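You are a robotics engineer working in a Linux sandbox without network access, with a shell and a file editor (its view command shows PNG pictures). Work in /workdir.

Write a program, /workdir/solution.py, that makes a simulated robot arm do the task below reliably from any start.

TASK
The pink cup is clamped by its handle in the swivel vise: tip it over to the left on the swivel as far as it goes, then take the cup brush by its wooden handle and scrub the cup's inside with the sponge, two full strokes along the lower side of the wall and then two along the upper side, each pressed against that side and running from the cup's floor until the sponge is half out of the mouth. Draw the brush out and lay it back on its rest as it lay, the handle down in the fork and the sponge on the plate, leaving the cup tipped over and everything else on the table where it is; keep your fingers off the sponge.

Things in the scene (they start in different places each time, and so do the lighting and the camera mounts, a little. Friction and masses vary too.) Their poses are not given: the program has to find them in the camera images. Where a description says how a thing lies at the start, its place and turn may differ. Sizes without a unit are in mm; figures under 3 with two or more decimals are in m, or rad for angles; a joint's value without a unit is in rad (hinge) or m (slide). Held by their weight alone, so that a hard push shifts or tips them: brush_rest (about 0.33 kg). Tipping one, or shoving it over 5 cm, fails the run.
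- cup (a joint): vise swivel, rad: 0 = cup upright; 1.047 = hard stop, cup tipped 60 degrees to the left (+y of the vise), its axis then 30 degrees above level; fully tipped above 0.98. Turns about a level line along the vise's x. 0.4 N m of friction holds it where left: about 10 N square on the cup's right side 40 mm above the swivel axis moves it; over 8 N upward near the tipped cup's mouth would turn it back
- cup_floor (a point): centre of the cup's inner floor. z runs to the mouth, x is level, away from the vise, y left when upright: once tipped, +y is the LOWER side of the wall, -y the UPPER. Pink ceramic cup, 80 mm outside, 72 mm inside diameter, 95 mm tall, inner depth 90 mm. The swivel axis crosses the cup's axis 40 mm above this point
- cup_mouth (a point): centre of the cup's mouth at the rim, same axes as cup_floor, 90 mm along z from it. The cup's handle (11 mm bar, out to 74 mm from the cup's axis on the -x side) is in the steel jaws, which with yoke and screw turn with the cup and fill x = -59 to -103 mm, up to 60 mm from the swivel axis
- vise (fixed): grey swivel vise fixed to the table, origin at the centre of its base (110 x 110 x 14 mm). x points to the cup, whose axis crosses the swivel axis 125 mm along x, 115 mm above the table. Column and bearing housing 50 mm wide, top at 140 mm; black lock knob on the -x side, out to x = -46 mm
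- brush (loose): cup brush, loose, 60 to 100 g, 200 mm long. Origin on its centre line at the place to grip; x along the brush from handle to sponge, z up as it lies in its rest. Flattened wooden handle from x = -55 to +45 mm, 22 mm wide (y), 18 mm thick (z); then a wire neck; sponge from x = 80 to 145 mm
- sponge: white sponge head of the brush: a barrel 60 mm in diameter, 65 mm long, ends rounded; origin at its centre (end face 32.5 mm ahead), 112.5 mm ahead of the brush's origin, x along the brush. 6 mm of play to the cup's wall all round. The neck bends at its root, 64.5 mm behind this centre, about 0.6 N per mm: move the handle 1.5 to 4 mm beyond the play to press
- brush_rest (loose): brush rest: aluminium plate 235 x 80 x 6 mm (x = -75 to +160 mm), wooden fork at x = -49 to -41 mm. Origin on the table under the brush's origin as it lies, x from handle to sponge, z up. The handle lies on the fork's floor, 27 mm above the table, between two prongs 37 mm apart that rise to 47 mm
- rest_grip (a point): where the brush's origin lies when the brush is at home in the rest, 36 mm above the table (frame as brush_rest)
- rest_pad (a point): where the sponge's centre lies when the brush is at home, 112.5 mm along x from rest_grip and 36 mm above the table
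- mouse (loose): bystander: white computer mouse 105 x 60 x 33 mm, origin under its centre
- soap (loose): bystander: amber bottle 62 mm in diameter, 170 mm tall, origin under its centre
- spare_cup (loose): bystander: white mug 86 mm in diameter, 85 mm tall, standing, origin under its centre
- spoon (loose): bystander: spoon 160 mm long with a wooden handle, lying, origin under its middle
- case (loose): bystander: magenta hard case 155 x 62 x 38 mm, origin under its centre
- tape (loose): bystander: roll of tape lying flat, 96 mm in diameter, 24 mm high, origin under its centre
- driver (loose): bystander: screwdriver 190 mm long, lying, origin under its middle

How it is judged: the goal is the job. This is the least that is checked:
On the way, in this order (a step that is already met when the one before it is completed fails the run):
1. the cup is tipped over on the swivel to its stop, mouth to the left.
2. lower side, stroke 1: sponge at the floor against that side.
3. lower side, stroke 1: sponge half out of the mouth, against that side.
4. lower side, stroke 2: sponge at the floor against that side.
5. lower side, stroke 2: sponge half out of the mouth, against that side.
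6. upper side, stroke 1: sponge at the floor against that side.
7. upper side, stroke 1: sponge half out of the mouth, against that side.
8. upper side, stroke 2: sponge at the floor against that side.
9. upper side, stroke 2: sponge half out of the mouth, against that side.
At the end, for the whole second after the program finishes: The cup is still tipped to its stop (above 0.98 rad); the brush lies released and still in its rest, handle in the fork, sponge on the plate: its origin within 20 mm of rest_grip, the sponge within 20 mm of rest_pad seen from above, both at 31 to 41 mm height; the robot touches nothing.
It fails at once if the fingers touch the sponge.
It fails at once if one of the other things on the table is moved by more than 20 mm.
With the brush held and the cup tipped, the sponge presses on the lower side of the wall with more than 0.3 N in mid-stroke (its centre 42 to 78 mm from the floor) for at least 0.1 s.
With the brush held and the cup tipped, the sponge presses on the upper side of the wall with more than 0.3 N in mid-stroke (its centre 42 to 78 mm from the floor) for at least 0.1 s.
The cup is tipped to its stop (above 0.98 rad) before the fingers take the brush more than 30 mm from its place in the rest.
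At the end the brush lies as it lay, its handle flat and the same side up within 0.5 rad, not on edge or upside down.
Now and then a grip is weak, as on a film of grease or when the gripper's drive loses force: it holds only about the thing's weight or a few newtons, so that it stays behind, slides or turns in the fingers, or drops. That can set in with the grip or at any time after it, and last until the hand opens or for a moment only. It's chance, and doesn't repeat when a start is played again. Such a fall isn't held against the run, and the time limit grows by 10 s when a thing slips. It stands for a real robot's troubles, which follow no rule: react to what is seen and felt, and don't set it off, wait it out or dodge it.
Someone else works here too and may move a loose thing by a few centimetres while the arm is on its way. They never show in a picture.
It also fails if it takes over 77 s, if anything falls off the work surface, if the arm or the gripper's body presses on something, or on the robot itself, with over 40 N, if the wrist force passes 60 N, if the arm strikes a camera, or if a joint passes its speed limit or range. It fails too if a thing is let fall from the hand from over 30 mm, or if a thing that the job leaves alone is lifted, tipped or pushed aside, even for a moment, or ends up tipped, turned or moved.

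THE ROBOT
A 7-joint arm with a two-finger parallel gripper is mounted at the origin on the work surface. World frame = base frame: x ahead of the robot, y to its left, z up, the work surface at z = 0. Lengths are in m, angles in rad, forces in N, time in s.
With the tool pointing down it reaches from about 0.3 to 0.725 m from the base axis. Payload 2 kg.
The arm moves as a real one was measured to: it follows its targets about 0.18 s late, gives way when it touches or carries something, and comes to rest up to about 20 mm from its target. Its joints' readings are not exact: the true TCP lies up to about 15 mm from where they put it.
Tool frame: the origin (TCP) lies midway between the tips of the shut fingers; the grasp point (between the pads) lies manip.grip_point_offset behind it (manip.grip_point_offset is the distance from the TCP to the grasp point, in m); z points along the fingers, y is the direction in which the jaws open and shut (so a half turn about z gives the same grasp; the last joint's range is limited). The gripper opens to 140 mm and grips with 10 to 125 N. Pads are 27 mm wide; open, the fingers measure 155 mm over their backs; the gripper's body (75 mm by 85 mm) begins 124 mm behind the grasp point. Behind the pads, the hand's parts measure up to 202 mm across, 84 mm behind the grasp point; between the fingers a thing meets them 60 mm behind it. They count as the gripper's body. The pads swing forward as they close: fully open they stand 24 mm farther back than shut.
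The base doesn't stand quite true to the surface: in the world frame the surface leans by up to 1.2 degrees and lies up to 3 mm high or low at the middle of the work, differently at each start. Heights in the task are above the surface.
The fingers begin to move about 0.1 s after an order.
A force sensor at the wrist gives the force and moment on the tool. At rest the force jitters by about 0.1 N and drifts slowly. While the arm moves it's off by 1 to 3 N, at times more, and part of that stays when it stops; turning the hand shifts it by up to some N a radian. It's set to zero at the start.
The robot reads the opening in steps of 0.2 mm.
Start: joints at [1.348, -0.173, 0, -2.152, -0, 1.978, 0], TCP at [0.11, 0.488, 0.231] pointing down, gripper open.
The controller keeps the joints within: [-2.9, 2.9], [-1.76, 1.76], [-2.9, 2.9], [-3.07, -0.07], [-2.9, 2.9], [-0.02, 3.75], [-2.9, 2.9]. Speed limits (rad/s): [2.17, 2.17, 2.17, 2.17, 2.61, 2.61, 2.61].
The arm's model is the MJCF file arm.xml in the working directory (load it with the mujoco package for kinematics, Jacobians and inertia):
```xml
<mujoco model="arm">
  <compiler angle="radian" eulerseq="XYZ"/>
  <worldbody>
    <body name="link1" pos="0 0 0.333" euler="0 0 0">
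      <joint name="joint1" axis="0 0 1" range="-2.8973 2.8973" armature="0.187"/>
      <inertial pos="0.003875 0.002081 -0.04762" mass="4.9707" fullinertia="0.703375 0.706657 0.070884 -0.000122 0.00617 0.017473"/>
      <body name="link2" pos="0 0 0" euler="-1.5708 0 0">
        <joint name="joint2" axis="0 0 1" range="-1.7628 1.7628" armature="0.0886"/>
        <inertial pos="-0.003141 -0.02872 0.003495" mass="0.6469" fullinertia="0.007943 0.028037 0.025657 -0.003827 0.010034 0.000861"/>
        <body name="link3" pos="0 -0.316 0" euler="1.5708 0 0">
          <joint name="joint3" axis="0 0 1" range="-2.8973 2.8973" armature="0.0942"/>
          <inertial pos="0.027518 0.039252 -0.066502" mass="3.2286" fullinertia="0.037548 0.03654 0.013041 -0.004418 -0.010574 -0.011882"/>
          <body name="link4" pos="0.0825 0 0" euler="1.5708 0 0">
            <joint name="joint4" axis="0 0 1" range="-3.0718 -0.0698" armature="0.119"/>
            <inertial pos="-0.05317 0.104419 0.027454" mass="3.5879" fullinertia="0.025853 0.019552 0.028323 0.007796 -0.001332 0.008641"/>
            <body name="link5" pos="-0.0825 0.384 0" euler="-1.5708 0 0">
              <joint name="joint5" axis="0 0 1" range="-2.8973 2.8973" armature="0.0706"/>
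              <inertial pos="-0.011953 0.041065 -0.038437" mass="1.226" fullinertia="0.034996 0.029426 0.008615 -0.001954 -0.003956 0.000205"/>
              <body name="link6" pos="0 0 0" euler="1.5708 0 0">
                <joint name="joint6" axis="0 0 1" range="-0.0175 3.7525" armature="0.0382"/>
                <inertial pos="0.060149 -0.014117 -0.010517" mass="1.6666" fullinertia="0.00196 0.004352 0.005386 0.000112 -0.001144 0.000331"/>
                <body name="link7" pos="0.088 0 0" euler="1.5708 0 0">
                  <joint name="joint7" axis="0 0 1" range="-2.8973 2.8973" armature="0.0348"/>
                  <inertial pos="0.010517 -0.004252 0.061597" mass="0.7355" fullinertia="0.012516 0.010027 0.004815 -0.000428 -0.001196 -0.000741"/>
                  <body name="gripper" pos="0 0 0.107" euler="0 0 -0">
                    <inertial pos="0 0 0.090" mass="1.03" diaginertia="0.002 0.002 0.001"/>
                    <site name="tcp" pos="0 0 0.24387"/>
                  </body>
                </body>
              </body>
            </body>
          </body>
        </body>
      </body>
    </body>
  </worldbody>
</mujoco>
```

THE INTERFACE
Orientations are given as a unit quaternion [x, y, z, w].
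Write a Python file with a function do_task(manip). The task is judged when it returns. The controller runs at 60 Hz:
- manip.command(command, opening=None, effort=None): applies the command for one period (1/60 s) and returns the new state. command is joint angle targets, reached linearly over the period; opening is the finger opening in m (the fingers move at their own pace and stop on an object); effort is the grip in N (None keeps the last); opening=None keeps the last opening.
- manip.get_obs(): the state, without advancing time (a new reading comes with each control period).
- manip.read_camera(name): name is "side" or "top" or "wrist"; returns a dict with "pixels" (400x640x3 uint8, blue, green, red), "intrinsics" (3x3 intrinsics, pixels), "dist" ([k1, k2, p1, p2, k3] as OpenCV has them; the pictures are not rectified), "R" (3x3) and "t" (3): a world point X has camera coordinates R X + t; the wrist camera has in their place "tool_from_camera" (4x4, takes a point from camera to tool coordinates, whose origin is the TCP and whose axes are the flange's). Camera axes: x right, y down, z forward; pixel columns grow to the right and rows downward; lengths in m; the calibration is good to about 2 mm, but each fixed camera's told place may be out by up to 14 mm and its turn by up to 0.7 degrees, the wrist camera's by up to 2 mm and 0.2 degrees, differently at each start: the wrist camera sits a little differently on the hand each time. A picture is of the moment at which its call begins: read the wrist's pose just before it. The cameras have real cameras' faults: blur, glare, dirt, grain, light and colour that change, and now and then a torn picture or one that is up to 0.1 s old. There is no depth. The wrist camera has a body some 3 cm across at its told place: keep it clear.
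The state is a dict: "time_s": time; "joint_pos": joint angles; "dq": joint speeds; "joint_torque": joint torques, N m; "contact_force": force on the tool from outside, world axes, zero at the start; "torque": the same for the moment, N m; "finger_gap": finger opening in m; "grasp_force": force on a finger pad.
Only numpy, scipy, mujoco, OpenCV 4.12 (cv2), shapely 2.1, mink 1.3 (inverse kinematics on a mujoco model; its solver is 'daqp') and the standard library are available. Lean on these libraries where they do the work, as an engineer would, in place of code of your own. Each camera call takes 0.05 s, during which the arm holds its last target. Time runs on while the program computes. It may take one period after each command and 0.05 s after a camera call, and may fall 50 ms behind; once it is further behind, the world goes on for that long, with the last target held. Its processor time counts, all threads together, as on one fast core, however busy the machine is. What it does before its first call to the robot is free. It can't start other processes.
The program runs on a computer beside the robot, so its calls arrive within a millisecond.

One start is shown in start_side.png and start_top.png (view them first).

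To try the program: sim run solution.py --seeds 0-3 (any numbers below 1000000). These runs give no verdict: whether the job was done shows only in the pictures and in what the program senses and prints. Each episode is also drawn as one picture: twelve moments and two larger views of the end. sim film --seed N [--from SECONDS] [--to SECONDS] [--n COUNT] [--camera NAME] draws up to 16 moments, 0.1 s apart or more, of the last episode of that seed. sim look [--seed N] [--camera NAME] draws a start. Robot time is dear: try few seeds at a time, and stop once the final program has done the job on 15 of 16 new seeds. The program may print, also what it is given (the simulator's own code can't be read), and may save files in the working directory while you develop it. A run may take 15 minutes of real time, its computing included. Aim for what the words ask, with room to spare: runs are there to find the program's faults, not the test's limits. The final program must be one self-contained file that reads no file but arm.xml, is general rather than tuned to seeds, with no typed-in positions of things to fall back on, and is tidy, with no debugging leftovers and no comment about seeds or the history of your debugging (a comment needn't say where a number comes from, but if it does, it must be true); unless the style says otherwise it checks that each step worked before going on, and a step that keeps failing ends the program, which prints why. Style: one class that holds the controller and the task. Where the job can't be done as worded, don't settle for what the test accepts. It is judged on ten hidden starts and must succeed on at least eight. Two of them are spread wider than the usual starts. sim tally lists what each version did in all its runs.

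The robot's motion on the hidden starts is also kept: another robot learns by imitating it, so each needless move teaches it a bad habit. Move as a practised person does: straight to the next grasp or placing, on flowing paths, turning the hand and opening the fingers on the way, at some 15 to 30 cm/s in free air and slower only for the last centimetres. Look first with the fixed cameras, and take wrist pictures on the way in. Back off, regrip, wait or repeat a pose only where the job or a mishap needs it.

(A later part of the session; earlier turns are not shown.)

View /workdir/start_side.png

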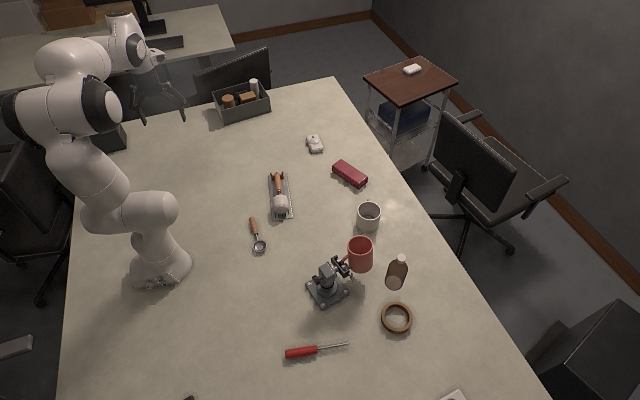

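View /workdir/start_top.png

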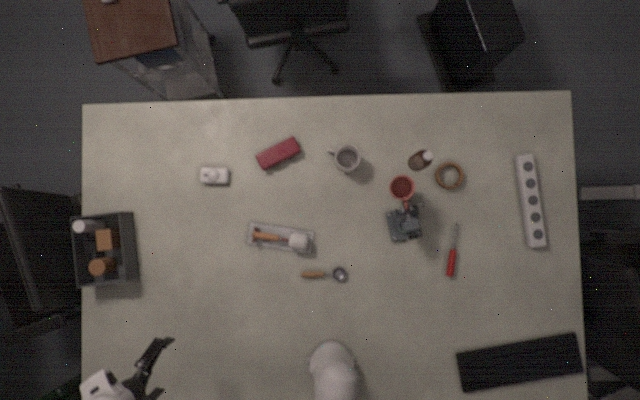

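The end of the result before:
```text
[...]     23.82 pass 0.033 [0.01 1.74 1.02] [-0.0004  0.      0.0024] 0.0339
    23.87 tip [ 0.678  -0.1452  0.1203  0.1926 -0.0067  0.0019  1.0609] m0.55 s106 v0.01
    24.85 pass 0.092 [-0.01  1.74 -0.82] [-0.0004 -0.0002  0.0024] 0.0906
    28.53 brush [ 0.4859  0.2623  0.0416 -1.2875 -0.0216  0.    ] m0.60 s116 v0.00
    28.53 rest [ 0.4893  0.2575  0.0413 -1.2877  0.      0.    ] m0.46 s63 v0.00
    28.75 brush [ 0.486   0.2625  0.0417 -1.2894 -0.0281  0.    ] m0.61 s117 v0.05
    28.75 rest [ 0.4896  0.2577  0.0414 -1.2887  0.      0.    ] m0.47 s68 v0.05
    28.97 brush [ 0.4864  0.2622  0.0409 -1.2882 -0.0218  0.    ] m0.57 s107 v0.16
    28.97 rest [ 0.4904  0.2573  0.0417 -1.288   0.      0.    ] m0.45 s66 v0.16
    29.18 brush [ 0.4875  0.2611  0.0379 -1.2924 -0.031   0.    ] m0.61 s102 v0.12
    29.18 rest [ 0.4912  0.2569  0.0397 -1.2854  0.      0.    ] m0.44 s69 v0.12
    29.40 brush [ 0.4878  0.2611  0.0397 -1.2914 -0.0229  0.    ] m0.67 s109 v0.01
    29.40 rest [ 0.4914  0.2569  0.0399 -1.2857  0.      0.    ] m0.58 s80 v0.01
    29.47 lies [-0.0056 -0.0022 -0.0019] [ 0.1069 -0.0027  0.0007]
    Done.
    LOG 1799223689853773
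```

```bash
cd /workdir && md5sum solution.py && sim run solution.py --seeds 110-115
```

```text
c4475a7ddb1606fc5a66f84862ba92c5  solution.py
seed 110: ran (30.92 s, 0.41 s of it while the program computed)
  peaks (forces smoothed over 0.04 s; joint_speed as a share of its limit): {'wrist_N': 22.17, 'joint_speed': 0.52}
  printed:
    Done.
seed 111: ran (30.5 s, 0.42 s of it while the program computed)
  peaks (forces smoothed over 0.04 s; joint_speed as a share of its limit): {'wrist_N': 19.7, 'joint_speed': 0.48}
  printed:
    Done.
seed 112: ran (30.37 s, 0.4 s of it while the program computed)
  peaks (forces smoothed over 0.04 s; joint_speed as a share of its limit): {'wrist_N': 24.04, 'joint_speed': 0.37}
  printed:
    Done.
seed 113: ran (31.42 s, 0.41 s of it while the program computed)
  peaks (forces smoothed over 0.04 s; joint_speed as a share of its limit): {'wrist_N': 22.44, 'joint_speed': 0.54}
  printed:
    Done.
seed 114: ran (30.61 s, 0.39 s of it while the program computed)
  peaks (forces smoothed over 0.04 s; joint_speed as a share of its limit): {'wrist_N': 21.66, 'joint_speed': 0.38}
  printed:
    Done.
seed 115: ran (30.88 s, 0.35 s of it while the program computed)
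  peaks (forces smoothed over 0.04 s; joint_speed as a share of its limit): {'wrist_N': 23.82, 'joint_speed': 0.4}
  printed:
    Done.
seed 110 drawn, picture: /workdir/pics/film_100_110.png
seed 111 drawn, picture: /workdir/pics/film_100_111.png
seed 112 drawn, picture: /workdir/pics/film_100_112.png
seed 113 drawn, picture: /workdir/pics/film_100_113.png
seed 114 drawn, picture: /workdir/pics/film_100_114.png
seed 115 drawn, picture: /workdir/pics/film_100_115.png
6 run
```

```bash
cd /workdir && sim run solution.py --seeds 116-120
```

```text
seed 116: ran (31.28 s, 0.35 s of it while the program computed)
  peaks (forces smoothed over 0.04 s; joint_speed as a share of its limit): {'wrist_N': 27.34, 'joint_speed': 0.53}
  printed:
    Done.
seed 117: ran (31.72 s, 0.4 s of it while the program computed)
  peaks (forces smoothed over 0.04 s; joint_speed as a share of its limit): {'wrist_N': 22.98, 'joint_speed': 0.41}
  printed:
    Done.
seed 118: ran (29.97 s, 0.38 s of it while the program computed)
  peaks (forces smoothed over 0.04 s; joint_speed as a share of its limit): {'wrist_N': 28.51, 'joint_speed': 0.64}
  printed:
    Done.
seed 119: ran (35.44 s, 0.41 s of it while the program computed)
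  peaks (forces smoothed over 0.04 s; joint_speed as a share of its limit): {'wrist_N': 24.02, 'joint_speed': 0.41}
  printed:
    Done.
seed 120: ran (32.55 s, 0.4 s of it while the program computed)
  peaks (forces smoothed over 0.04 s; joint_speed as a share of its limit): {'wrist_N': 22.21, 'joint_speed': 0.6}
  printed:
    Done.
seed 116 drawn, picture: /workdir/pics/film_105_116.png
seed 117 drawn, picture: /workdir/pics/film_105_117.png
seed 118 drawn, picture: /workdir/pics/film_105_118.png
seed 119 drawn, picture: /workdir/pics/film_105_119.png
seed 120 drawn, picture: /workdir/pics/film_105_120.png
5 run
```

```bash
cd /workdir && sim run solution.py --seeds 121-125; sim tally | tail -6
```

View /workdir/pics/film_105_119.png

```text
seed 121: ran (30.28 s, 0.43 s of it while the program computed)
  peaks (forces smoothed over 0.04 s; joint_speed as a share of its limit): {'wrist_N': 23.8, 'joint_speed': 0.47}
  printed:
    Done.
seed 122: ran (31.22 s, 0.38 s of it while the program computed)
  peaks (forces smoothed over 0.04 s; joint_speed as a share of its limit): {'wrist_N': 26.2, 'joint_speed': 0.43}
  printed:
    Done.
seed 123: ran (32.51 s, 0.34 s of it while the program computed)
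  peaks (forces smoothed over 0.04 s; joint_speed as a share of its limit): {'wrist_N': 23.6, 'joint_speed': 0.45}
  printed:
    Done.
seed 124: ran (29.78 s, 0.4 s of it while the program computed)
  peaks (forces smoothed over 0.04 s; joint_speed as a share of its limit): {'wrist_N': 21.66, 'joint_speed': 0.43}
  printed:
    Done.
seed 125: ran (29.81 s, 0.49 s of it while the program computed)
  peaks (forces smoothed over 0.04 s; joint_speed as a share of its limit): {'wrist_N': 24.82, 'joint_speed': 0.5}
  printed:
    Done.
seed 121 drawn, picture: /workdir/pics/film_110_121.png
seed 122 drawn, picture: /workdir/pics/film_110_122.png
seed 123 drawn, picture: /workdir/pics/film_110_123.png
seed 124 drawn, picture: /workdir/pics/film_110_124.png
seed 125 drawn, picture: /workdir/pics/film_110_125.png
5 run
version 13, dev/run.py: 10 runs, on seeds 14-23; peak wrist force 27 N, highest fall 20 mm, largest shift of a thing to be left alone 0 mm
version 14, solution.py: 10 runs, on seeds 100-109; peak wrist force 32 N, highest fall 1 mm, largest shift of a thing to be left alone 0 mm
version 15, dev/run.py: 1 runs, on seeds 106; peak wrist force 30 N, highest fall 0 mm, largest shift of a thing to be left alone 0 mm
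version 16, dev/cap2.py: 32 runs, on seeds 200-231; peak wrist force 0 N, highest fall 0 mm, largest shift of a thing to be left alone 0 mm
version 17, dev/run.py: 2 runs, on seeds 106,218; peak wrist force 24 N, highest fall 2 mm, largest shift of a thing to be left alone 0 mm
version 18, solution.py as it stands: 16 runs, on seeds 110-125; peak wrist force 28 N, highest fall 2 mm, largest shift of a thing to be left alone 0 mm
```

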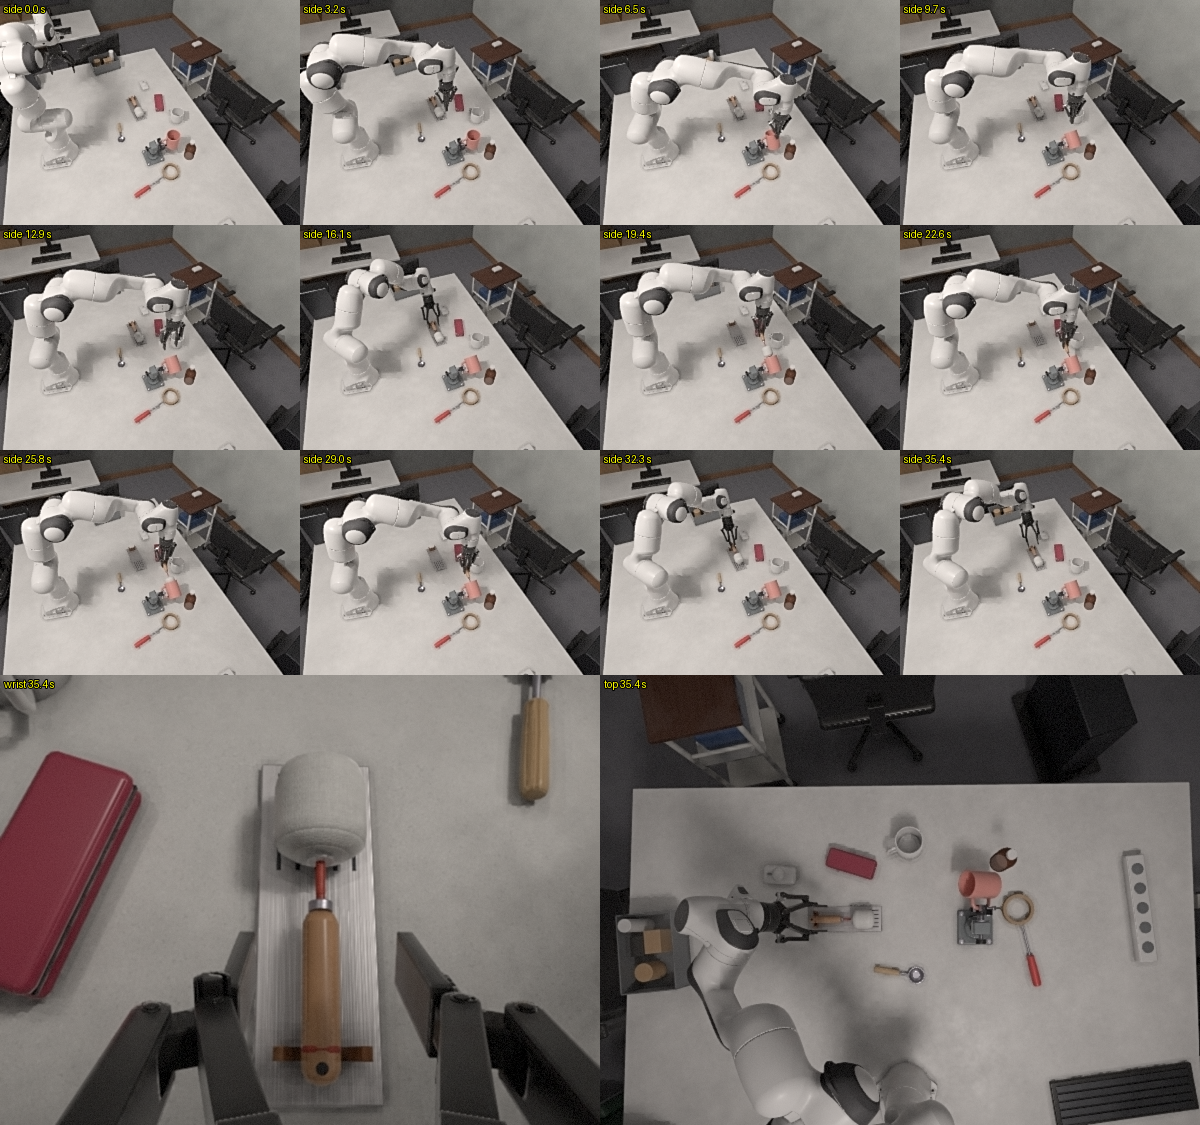

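```bash
cd /workdir && sim film --seed 119 --from 5 --to 13.2 --n 16 --camera wrist; python3 - <<'P'
import cv2,glob,numpy as np
W=[];T=[]
for s in range(110,126):
    f=[p for p in glob.glob(f'pics/film_1[01][05]_{s}.png')][0];im=cv2.imread(f)
    w=im[735:1125,215:425].copy();t=im[780:1010,740:1080].copy()
    for x in (w,t):cv2.putText(x,str(s),(4,18),0,.6,(0,255,255),2)
    W.append(w);T.append(t)
cv2.imwrite('pics/ends_w.png',np.vstack([np.hstack(W[:8]),np.hstack(W[8:])]))
cv2.imwrite('pics/ends_t.png',np.vstack([np.hstack(T[i:i+4]) for i in range(0,16,4)]))
P
```

View /workdir/pics/ends_w.png

View /workdir/pics/ends_t.png

```text
picture: /workdir/pics/part_1_119.png
```

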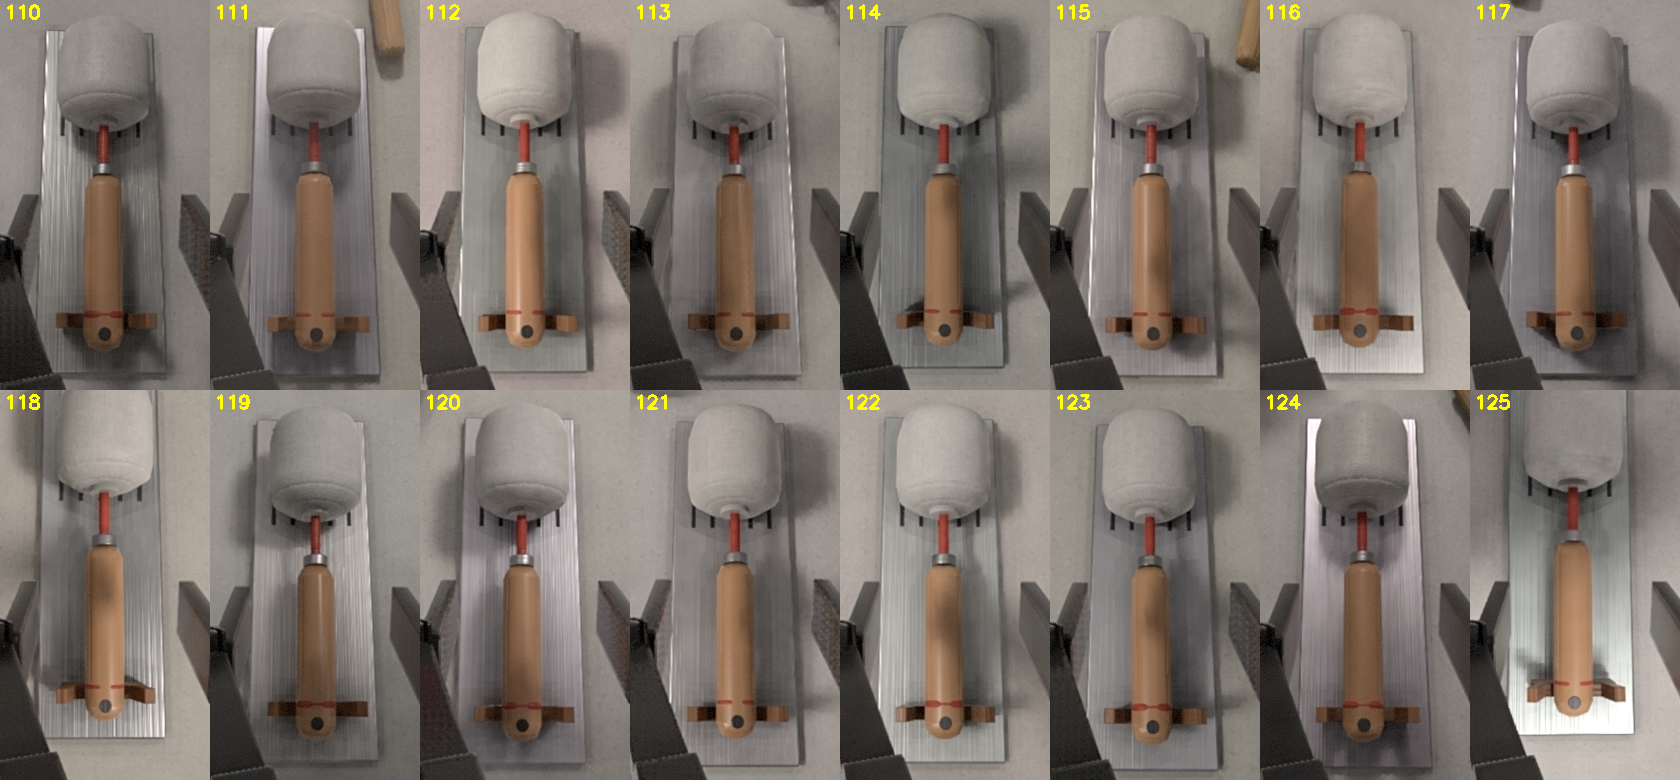

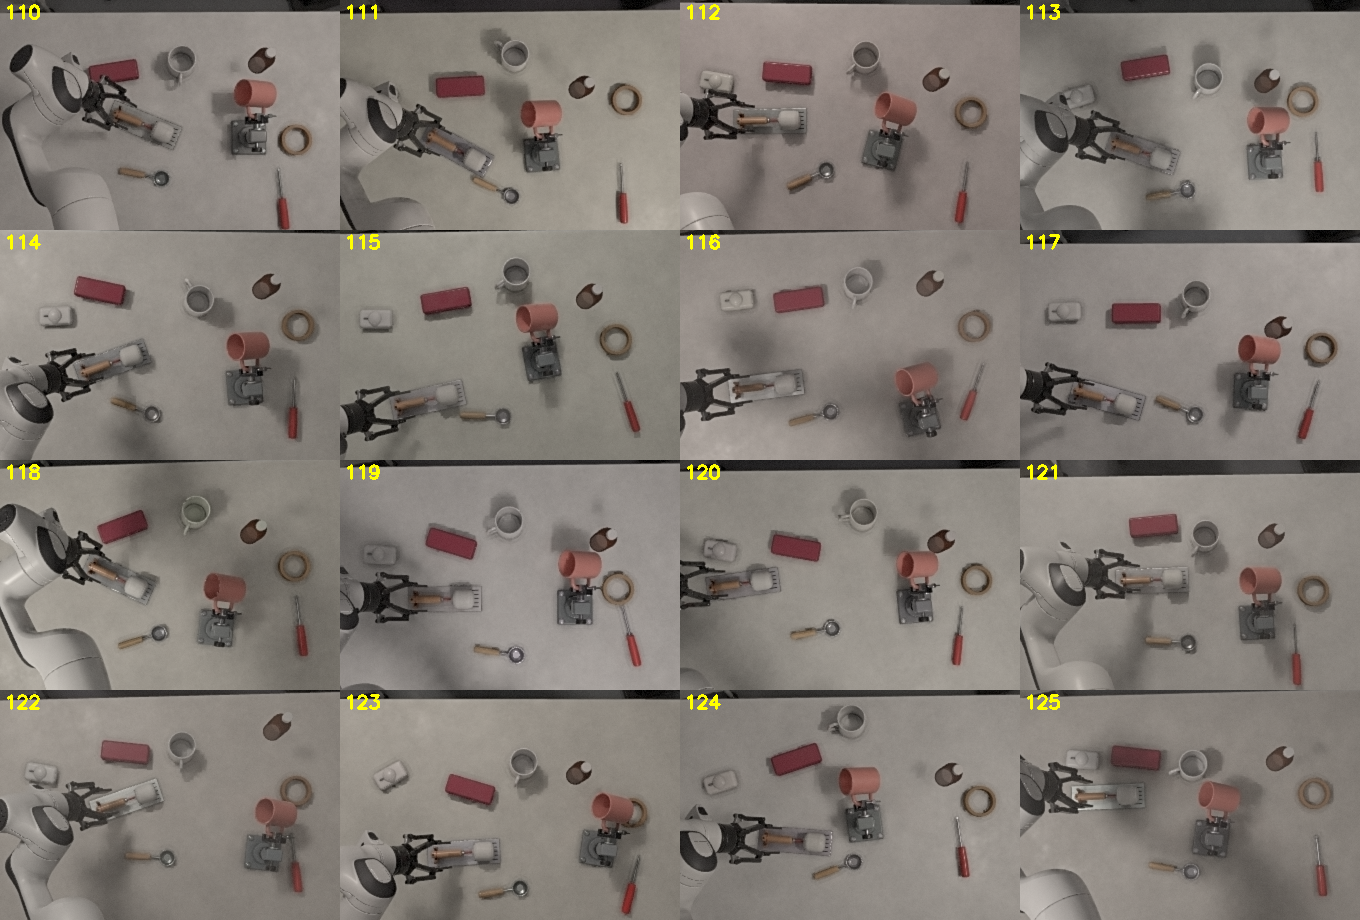

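View /workdir/pics/part_1_119.png

```bash
cd /workdir && md5sum solution.py; grep -n -i "seed\|debug\|note\|open(\|pickle\|print(" solution.py; awk 'length>120' solution.py | wc -l; grep -c "^class " solution.py
```

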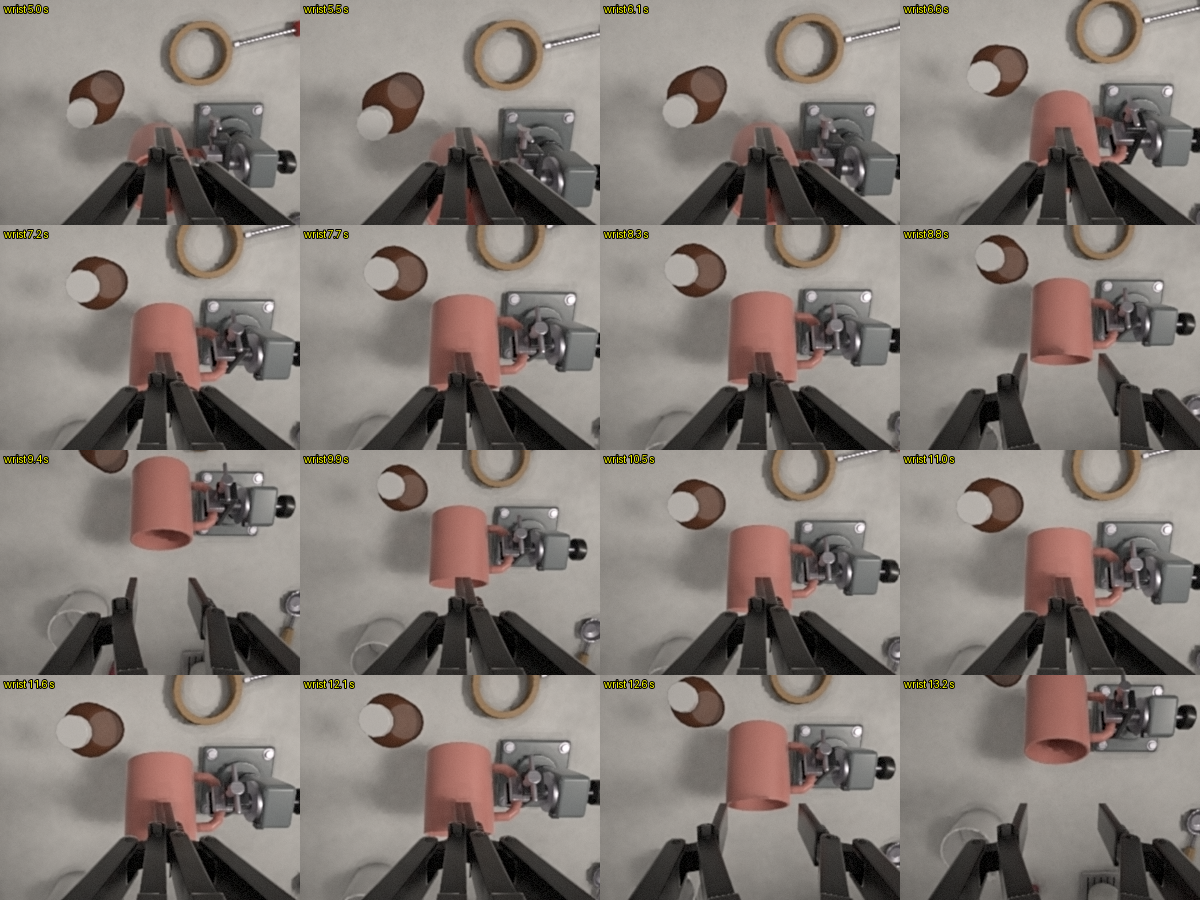

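```text
c4475a7ddb1606fc5a66f84862ba92c5  solution.py
1161:                print(f"At {self.obs['time_s']:.1f} s {mishap}.")
1165:                print("Done.")
1174:        print(f"Stopped: {problem}.")
0
1
```

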